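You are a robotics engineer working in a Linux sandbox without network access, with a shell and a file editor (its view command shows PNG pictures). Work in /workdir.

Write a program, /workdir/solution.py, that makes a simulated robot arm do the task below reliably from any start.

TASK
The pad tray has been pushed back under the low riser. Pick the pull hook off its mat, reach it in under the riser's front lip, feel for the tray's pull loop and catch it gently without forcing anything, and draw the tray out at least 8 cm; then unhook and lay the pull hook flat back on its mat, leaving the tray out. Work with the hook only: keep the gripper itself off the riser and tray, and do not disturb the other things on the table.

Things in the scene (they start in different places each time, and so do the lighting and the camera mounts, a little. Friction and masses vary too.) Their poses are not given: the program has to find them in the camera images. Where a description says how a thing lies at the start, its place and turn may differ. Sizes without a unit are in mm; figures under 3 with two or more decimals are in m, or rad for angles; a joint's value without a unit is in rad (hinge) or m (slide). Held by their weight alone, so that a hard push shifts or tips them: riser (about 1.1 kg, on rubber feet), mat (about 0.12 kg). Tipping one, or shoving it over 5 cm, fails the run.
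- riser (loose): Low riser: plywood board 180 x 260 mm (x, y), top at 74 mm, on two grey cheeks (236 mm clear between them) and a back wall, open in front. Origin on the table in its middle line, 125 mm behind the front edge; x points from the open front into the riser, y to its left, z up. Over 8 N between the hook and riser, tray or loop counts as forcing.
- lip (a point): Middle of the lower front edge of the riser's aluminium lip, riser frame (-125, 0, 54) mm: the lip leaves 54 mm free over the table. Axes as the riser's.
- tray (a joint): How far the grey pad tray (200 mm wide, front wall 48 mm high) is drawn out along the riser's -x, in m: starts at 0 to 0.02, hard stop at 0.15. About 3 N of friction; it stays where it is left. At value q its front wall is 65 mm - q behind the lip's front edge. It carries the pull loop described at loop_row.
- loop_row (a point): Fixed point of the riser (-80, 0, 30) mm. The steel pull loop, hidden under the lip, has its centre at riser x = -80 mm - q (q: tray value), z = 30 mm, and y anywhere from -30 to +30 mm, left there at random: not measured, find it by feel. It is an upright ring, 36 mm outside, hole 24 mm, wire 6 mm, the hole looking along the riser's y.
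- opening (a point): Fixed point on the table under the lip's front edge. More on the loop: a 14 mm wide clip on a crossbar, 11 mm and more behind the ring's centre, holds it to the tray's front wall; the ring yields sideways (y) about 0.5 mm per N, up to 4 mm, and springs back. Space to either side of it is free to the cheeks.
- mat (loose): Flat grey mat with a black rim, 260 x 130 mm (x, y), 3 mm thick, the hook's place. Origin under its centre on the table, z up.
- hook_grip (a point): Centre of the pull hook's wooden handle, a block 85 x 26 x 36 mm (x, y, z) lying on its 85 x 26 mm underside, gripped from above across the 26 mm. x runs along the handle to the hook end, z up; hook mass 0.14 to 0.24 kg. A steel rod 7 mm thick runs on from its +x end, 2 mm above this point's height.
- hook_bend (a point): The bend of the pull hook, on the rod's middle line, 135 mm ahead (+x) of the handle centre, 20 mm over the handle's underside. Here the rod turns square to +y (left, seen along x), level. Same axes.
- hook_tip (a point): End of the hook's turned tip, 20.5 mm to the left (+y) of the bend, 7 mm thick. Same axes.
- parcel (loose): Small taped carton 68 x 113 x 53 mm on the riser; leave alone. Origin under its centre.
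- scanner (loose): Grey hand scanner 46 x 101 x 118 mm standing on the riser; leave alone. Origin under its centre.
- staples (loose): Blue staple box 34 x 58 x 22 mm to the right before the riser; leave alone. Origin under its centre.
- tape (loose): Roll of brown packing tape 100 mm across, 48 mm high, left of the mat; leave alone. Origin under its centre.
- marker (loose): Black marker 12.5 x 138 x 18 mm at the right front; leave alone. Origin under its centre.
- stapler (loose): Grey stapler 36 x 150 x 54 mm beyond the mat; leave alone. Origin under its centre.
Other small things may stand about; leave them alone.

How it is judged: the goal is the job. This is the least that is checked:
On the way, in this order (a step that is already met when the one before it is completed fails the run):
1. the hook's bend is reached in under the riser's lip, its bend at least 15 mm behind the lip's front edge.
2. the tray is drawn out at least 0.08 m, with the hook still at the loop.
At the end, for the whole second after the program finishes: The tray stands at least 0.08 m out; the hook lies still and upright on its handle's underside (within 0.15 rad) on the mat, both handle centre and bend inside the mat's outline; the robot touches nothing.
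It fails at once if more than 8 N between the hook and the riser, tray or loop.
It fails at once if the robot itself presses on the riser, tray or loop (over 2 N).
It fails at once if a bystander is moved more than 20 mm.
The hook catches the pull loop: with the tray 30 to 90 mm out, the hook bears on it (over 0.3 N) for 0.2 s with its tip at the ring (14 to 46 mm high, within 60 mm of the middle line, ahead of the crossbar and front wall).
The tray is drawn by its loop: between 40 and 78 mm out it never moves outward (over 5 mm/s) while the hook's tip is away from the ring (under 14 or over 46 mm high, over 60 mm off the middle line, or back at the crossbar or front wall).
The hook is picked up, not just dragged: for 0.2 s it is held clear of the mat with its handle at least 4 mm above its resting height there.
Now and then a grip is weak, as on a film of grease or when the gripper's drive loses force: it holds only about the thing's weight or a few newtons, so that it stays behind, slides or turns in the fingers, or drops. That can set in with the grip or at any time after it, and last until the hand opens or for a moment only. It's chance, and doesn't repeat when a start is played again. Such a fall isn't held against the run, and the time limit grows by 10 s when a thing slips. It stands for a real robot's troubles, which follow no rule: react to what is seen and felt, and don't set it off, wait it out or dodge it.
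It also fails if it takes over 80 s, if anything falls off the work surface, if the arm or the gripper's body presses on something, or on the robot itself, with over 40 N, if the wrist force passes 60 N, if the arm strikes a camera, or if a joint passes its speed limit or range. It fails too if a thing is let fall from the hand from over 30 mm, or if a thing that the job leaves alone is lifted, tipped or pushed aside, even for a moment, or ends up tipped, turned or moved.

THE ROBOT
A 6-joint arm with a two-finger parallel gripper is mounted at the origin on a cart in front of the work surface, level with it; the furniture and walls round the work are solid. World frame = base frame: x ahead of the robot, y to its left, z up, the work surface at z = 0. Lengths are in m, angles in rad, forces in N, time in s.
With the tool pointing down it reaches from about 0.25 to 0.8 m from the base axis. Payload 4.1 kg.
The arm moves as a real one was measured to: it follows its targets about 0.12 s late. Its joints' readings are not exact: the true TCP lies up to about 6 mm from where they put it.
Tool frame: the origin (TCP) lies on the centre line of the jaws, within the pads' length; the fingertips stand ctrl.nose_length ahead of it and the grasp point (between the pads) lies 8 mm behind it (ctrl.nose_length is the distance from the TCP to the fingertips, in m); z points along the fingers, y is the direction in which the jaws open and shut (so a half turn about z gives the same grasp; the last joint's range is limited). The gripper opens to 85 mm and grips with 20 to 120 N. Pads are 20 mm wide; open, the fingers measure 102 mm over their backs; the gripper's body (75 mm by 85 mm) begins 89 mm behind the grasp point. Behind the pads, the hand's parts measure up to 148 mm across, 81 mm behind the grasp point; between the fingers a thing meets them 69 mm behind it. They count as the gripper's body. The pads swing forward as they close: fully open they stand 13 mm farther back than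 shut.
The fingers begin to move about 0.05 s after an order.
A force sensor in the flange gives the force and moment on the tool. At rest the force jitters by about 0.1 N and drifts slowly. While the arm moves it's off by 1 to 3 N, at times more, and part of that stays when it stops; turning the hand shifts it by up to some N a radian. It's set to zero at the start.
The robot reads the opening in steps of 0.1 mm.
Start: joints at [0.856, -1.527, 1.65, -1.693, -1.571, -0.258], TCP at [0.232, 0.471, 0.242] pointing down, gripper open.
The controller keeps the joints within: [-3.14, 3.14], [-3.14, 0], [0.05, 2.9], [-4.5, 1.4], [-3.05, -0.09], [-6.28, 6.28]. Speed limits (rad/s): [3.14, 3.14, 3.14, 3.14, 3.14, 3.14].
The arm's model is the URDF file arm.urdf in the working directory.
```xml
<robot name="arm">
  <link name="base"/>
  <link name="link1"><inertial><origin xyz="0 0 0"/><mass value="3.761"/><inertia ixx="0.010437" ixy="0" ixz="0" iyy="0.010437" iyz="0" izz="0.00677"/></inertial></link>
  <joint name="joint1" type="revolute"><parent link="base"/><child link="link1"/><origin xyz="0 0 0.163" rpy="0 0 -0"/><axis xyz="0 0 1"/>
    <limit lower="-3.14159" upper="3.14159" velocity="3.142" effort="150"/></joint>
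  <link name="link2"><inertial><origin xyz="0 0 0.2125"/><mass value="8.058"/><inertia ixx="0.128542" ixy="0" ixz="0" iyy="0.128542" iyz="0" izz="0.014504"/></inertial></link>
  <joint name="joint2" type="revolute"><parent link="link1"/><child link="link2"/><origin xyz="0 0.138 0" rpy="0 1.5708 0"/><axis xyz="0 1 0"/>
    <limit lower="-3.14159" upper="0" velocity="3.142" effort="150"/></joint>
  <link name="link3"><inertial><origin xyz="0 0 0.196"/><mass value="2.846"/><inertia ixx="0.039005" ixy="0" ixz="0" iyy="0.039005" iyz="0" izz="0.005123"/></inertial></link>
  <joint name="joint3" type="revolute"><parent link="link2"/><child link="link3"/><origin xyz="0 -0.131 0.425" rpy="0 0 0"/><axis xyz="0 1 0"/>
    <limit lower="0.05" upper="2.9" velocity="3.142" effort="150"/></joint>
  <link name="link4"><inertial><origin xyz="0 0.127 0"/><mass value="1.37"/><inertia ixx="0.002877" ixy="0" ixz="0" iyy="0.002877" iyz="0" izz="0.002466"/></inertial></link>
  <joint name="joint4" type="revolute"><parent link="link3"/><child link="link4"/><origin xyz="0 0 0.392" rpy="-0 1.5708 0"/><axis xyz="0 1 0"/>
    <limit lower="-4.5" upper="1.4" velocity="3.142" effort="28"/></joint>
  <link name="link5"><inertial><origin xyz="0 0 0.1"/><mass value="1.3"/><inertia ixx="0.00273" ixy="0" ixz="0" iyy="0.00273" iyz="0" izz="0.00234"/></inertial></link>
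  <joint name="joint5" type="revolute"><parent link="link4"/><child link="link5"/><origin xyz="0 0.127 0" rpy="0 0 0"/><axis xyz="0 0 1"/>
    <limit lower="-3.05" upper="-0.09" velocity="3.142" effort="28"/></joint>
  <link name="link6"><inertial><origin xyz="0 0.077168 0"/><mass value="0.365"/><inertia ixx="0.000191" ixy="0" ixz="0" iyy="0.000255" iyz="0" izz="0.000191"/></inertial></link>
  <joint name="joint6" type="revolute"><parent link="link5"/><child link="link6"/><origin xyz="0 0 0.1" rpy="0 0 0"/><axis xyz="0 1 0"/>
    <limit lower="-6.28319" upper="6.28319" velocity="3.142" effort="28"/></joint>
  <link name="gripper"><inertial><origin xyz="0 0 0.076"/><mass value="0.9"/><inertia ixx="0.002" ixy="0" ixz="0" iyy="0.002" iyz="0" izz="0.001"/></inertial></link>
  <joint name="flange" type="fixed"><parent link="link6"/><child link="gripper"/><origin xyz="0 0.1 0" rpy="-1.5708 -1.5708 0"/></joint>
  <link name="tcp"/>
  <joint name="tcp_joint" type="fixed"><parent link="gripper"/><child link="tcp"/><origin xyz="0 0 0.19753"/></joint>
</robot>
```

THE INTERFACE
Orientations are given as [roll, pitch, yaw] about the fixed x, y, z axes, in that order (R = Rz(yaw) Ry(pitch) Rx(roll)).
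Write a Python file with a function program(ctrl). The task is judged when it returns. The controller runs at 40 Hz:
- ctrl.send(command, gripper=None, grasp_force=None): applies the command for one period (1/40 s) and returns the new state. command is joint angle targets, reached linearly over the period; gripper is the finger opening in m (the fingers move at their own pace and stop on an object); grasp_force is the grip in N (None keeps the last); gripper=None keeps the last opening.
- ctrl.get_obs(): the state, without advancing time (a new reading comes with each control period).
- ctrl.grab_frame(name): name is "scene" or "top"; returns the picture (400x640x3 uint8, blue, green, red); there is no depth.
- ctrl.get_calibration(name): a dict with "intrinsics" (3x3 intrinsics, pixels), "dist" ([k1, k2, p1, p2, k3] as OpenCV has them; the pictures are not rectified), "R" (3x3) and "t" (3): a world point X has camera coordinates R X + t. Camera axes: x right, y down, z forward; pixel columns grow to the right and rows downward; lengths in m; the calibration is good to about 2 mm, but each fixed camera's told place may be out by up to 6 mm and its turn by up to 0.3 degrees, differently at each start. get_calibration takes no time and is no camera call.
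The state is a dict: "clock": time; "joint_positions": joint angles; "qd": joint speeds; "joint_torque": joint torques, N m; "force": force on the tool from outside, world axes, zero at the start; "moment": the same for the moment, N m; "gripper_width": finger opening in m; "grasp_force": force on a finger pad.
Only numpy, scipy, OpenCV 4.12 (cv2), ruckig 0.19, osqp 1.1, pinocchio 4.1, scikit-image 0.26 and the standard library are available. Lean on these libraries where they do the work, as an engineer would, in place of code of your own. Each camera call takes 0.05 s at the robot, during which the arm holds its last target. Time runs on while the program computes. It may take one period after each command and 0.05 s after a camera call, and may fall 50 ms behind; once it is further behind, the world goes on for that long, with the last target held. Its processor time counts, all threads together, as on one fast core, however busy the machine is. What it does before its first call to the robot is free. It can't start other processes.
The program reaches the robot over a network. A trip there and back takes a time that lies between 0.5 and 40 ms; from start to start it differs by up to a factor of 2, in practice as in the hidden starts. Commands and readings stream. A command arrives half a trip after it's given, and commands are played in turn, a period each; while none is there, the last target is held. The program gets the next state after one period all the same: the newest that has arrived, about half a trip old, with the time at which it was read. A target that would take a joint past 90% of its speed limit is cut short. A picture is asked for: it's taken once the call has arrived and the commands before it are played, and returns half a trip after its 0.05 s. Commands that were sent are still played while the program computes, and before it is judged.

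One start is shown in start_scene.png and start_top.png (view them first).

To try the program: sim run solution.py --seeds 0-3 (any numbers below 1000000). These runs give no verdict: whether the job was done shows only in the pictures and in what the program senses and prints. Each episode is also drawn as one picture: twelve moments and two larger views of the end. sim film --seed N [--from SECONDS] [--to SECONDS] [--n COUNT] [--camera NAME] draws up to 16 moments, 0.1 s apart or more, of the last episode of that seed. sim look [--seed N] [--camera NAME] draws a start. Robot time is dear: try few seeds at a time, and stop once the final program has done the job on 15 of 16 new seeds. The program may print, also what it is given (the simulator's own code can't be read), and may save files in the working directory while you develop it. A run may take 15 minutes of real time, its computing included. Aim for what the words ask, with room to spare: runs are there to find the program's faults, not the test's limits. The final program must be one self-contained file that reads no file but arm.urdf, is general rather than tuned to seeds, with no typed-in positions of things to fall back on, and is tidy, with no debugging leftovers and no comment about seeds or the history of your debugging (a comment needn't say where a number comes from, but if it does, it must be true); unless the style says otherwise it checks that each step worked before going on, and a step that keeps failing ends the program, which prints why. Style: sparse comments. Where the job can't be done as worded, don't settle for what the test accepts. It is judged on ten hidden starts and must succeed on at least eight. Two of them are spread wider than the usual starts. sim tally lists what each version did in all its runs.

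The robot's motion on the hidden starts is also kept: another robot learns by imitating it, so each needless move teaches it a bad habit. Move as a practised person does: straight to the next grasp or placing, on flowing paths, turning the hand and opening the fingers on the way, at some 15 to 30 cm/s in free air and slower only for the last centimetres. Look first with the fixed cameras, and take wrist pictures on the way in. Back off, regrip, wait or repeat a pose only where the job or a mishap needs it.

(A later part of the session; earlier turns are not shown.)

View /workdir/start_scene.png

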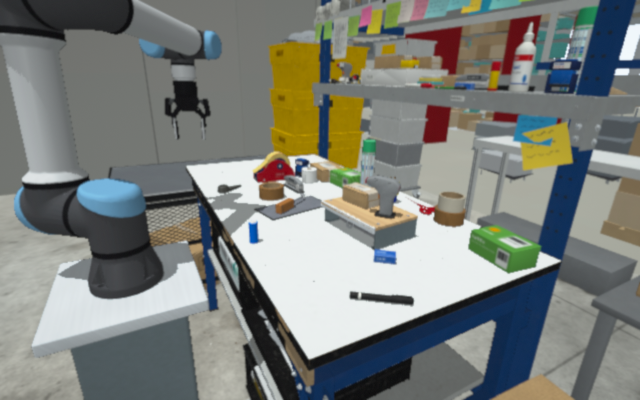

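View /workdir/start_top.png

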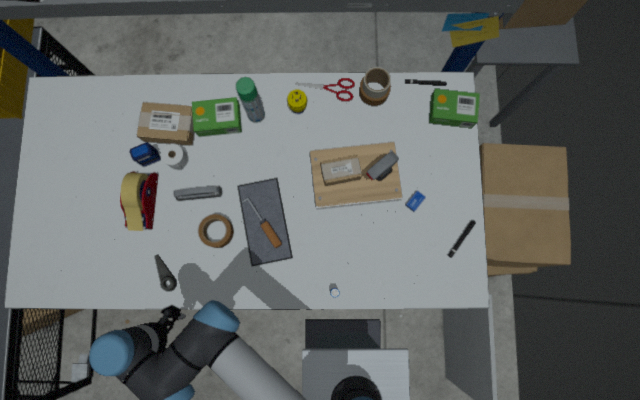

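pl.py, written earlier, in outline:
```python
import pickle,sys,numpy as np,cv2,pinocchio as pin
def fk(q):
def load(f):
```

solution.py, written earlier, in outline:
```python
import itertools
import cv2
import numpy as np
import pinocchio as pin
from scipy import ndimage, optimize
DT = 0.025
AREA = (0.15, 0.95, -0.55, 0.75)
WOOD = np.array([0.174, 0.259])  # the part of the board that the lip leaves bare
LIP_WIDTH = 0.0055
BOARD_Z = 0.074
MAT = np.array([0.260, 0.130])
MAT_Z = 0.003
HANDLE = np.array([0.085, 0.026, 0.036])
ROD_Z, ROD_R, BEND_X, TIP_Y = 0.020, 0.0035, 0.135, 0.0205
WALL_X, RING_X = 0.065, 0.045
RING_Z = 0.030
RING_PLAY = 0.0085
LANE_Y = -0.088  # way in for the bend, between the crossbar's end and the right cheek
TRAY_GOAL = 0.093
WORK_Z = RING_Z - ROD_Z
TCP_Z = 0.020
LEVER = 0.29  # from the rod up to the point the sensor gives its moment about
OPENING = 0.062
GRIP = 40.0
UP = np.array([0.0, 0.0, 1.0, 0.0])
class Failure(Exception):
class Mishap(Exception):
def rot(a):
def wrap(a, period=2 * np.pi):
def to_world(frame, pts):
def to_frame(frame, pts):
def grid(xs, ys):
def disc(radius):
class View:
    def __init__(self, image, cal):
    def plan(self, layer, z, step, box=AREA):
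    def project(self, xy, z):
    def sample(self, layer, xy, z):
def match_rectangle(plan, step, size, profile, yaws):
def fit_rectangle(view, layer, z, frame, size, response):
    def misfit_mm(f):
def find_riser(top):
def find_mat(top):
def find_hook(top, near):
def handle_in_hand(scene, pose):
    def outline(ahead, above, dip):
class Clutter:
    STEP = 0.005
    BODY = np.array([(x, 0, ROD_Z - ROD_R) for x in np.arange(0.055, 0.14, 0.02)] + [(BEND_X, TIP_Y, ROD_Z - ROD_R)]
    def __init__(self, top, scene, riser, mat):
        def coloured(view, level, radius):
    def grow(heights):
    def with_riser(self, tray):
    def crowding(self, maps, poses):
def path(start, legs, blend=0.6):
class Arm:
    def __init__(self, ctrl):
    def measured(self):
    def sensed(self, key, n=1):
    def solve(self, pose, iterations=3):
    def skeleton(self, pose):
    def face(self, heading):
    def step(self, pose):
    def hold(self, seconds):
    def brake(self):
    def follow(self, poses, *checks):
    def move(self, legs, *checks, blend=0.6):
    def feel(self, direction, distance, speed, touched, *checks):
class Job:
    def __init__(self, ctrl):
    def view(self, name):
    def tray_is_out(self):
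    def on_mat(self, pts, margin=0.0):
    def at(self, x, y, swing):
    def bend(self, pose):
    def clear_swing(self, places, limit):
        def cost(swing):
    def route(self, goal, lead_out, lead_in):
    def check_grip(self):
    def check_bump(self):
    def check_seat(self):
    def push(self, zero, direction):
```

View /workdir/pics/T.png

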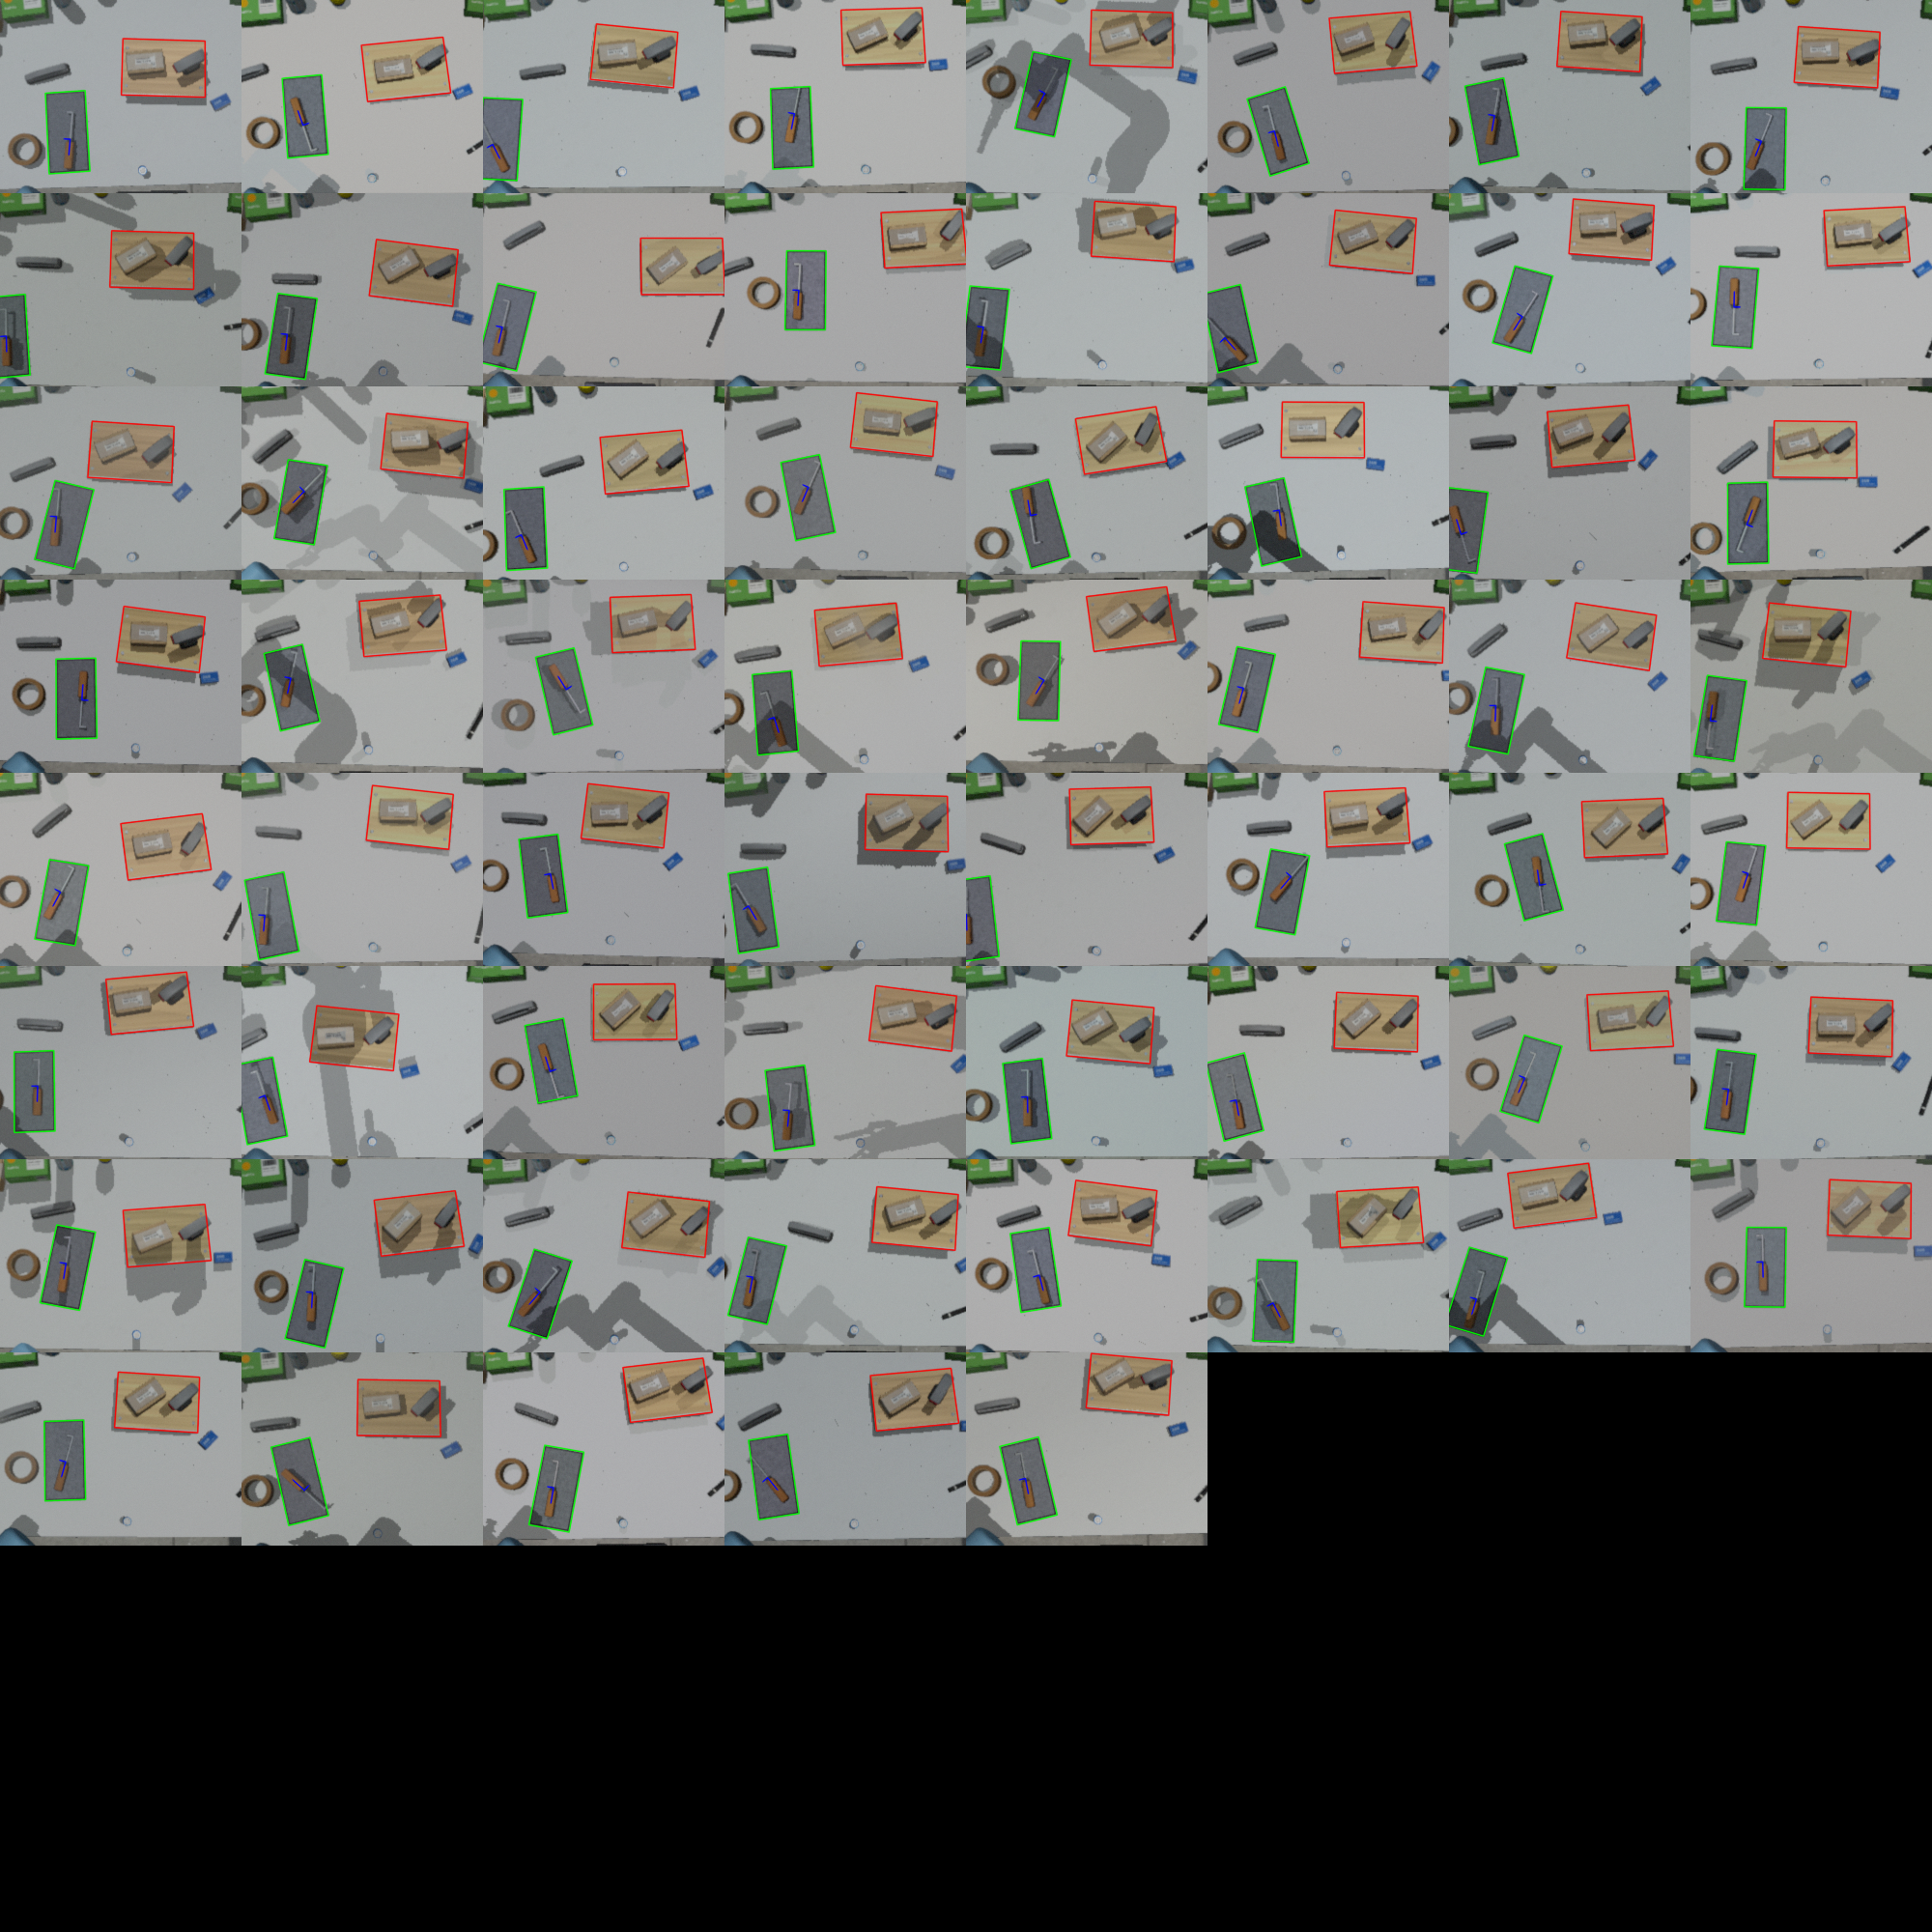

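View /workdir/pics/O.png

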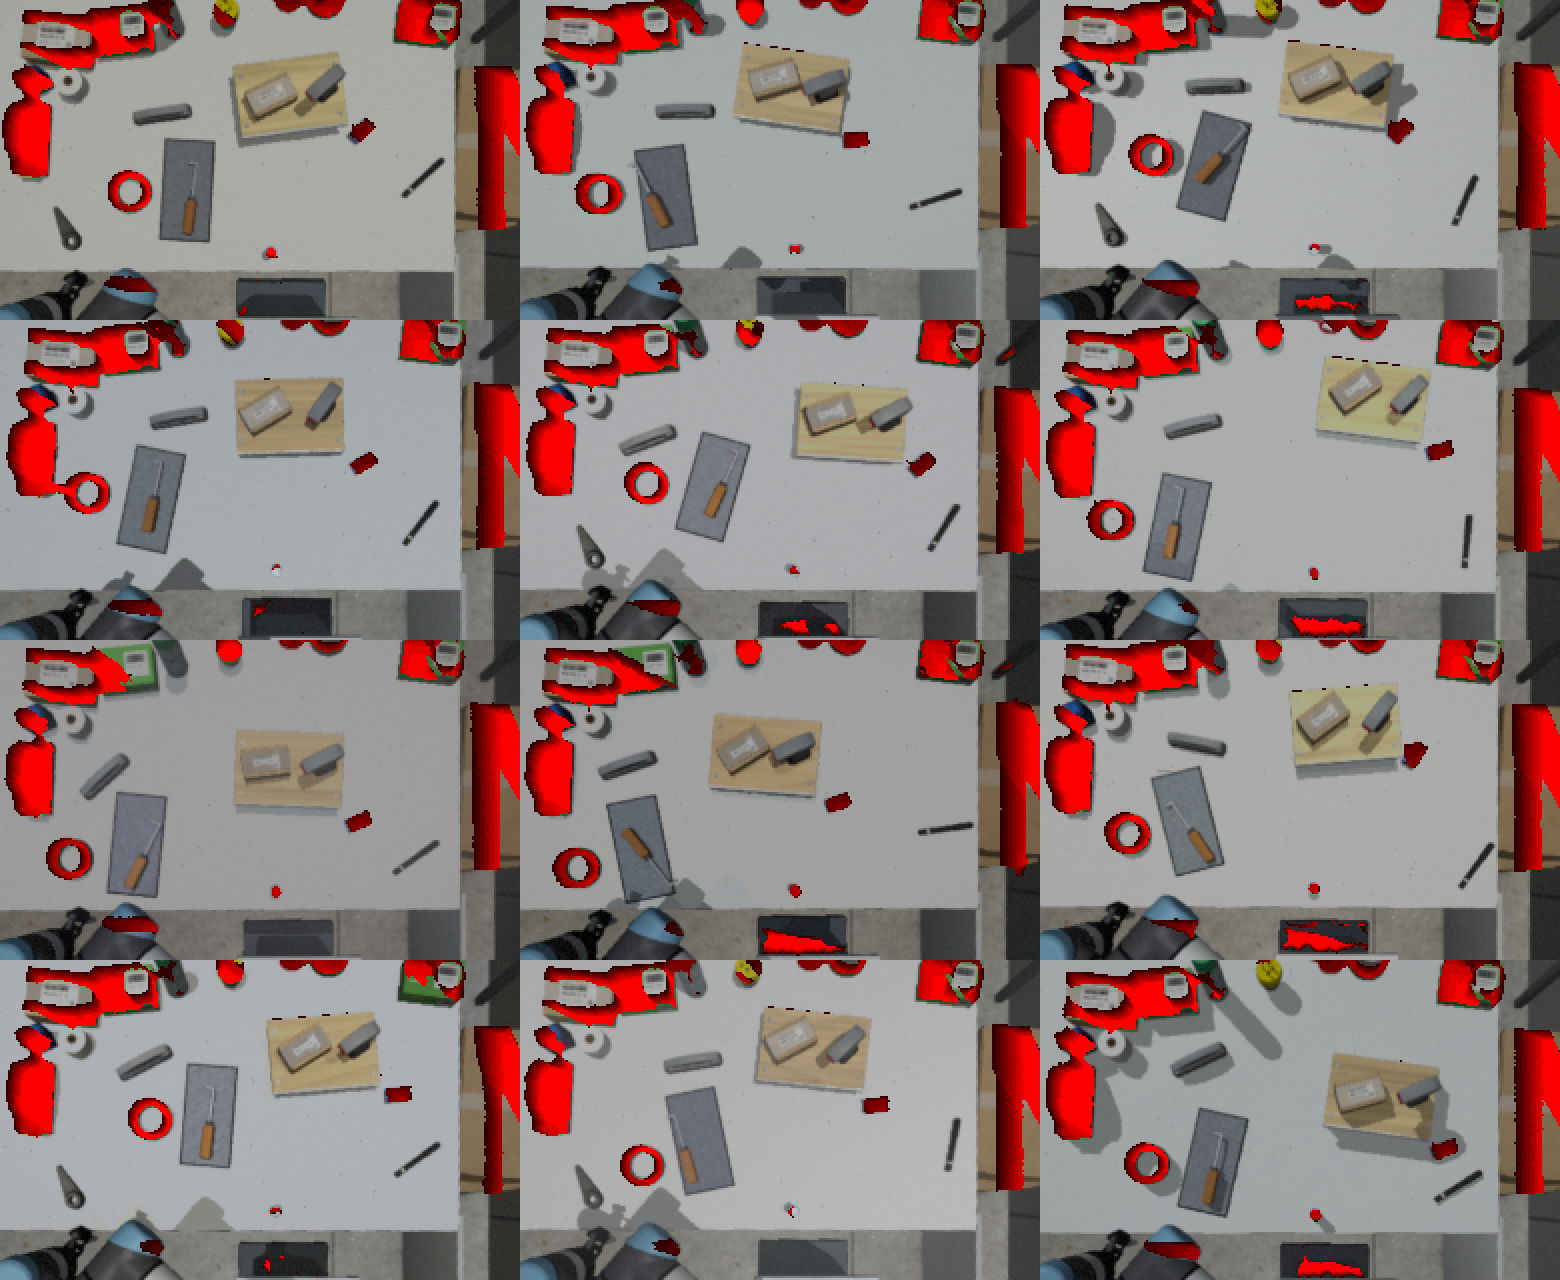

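```bash
cd /workdir; cat > t4.py <<'E'
from solution import *
import pickle
from pl import load
np.set_printoptions(precision=2,suppress=True,linewidth=220)
cal=pickle.load(open('data/g9.pkl','rb'))['top_cal']
def show(v,im,c,h=22,s=5):
    sl=(slice(c[1]-h,c[1]+h),slice(c[0]-h,c[0]+h))
    L=[im[sl]]+[cv2.applyColorMap((l[sl]*k+o).clip(0,255).astype('u1'),cv2.COLORMAP_JET) for l,k,o in((v.warmth,255,0),(v.redness,510,0),(v.warm,400,0))]
    return cv2.resize(np.vstack(L),None,fx=s,fy=s,interpolation=0)
O=[]
for k in (100,115,138,143,158,165,177,128):
    im=cv2.imread(f'looks/top{k}.png');v=View(im,cal);m=find_mat(v)
    c=v.project(to_world(m,[[-.04,0.01]]),0.)[0].astype(int);O.append(show(v,im,c))
d=load('logs/220008987.pkl');n,i,f=d['frames'][3];O.append(show(View(f,d['cal'][n]),f,(336,236)))
cv2.imwrite('pics/Z.png',np.hstack(O))
for k in (3,8):
    d=pickle.load(open(f'data/g{k}.pkl','rb'));v=View(d['top'][0],d['top_cal']);c=v.project(np.array([[.32,.06]]),.06)[0].astype(int)
    print(v.warmth[c[1]-7:c[1]+8,c[0]-7:c[0]+8])
E
python3 t4.py
```

View /workdir/pics/Z.png

```text
[[ 0.   -0.01 -0.    0.01  0.01  0.01 -0.    0.    0.    0.   -0.   -0.   -0.    0.01 -0.  ]
 [ 0.01  0.01 -0.    0.01 -0.   -0.01  0.01 -0.01 -0.01 -0.01 -0.03 -0.   -0.01  0.    0.  ]
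 [-0.    0.01 -0.01  0.01  0.01 -0.   -0.02 -0.15 -0.36 -0.39 -0.36 -0.11 -0.01 -0.01 -0.  ]
 [-0.01 -0.    0.01 -0.   -0.   -0.   -0.14 -0.48 -0.46 -0.47 -0.47 -0.37 -0.09 -0.   -0.01]
 [ 0.01  0.   -0.   -0.   -0.02 -0.09 -0.34 -0.2  -0.06 -0.05 -0.06 -0.09 -0.26 -0.07  0.  ]
 [ 0.01 -0.01  0.01  0.01  0.   -0.16 -0.1  -0.03  0.01  0.03  0.02 -0.   -0.03 -0.13 -0.02]
 [-0.01  0.    0.    0.01 -0.02 -0.25 -0.01  0.01  0.02  0.04  0.03  0.03  0.01 -0.21 -0.04]
 [ 0.   -0.    0.01 -0.   -0.02 -0.25  0.01  0.03  0.03  0.03  0.03  0.03  0.01 -0.21 -0.05]
 [-0.    0.    0.01 -0.01 -0.03 -0.2   0.    0.03  0.03  0.03  0.03  0.03  0.01 -0.28 -0.05]
 [-0.01 -0.   -0.   -0.01 -0.02 -0.19 -0.1   0.01  0.03  0.03  0.04  0.03 -0.04 -0.29 -0.04]
 [-0.01  0.01 -0.01  0.01 -0.   -0.06 -0.17 -0.05  0.01  0.01  0.02  0.01 -0.15 -0.09 -0.02]
 [-0.   -0.01 -0.01 -0.   -0.01 -0.02 -0.05 -0.09 -0.15 -0.18 -0.21 -0.11 -0.06 -0.02 -0.  ]
 [ 0.01 -0.   -0.01  0.   -0.    0.01 -0.01 -0.03 -0.06 -0.1  -0.08 -0.04 -0.    0.01  0.01]
 [ 0.01  0.   -0.01 -0.01 -0.01  0.01  0.01 -0.   -0.01 -0.01 -0.01 -0.   -0.01  0.01  0.  ]
 [-0.01  0.01  0.01 -0.    0.01 -0.01  0.01  0.01 -0.01  0.01  0.    0.01  0.   -0.    0.01]]
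[[-0.    0.   -0.   -0.01 -0.11 -0.14 -0.18 -0.16 -0.05 -0.01 -0.    0.01 -0.01 -0.   -0.  ]
 [ 0.    0.   -0.   -0.13 -0.28 -0.17 -0.08 -0.18 -0.22 -0.2  -0.03 -0.01  0.    0.    0.  ]
 [-0.   -0.01 -0.08 -0.28 -0.09 -0.04 -0.02 -0.06 -0.09 -0.27 -0.13 -0.01  0.   -0.    0.  ]
 [-0.   -0.02 -0.28 -0.09 -0.01 -0.01  0.   -0.   -0.01 -0.08 -0.26 -0.03 -0.   -0.    0.01]
 [-0.02 -0.05 -0.33 -0.04 -0.   -0.01 -0.   -0.    0.01 -0.04 -0.25 -0.04  0.    0.01 -0.  ]
 [-0.01 -0.04 -0.31 -0.03  0.   -0.01 -0.    0.    0.02 -0.02 -0.24 -0.04  0.    0.    0.  ]
 [-0.02 -0.04 -0.24 -0.04 -0.   -0.01  0.01 -0.01 -0.   -0.03 -0.27 -0.04 -0.    0.   -0.  ]
 [-0.02 -0.02 -0.08 -0.2  -0.05 -0.01 -0.02 -0.02 -0.04 -0.19 -0.22 -0.02  0.   -0.   -0.  ]
 [-0.01 -0.02 -0.04 -0.18 -0.23 -0.14 -0.12 -0.19 -0.24 -0.31 -0.1   0.    0.   -0.    0.01]
 [-0.01 -0.02 -0.03 -0.05 -0.18 -0.22 -0.19 -0.23 -0.18 -0.1  -0.03 -0.01 -0.    0.    0.  ]
 [-0.   -0.01 -0.   -0.02 -0.05 -0.08 -0.08 -0.08 -0.05 -0.04 -0.01 -0.01  0.    0.    0.  ]
 [ 0.   -0.01  0.01 -0.01 -0.03 -0.04 -0.03 -0.03 -0.03 -0.01 -0.01  0.   -0.01 -0.   -0.  ]
 [-0.   -0.    0.   -0.03 -0.01 -0.04 -0.02 -0.03 -0.02 -0.03 -0.01  0.   -0.    0.   -0.  ]
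 [ 0.   -0.    0.   -0.01 -0.03 -0.02 -0.03 -0.03 -0.03 -0.02 -0.01  0.   -0.   -0.   -0.01]
 [ 0.    0.    0.   -0.   -0.01 -0.   -0.01 -0.01 -0.01 -0.01 -0.   -0.   -0.    0.   -0.  ]]
```

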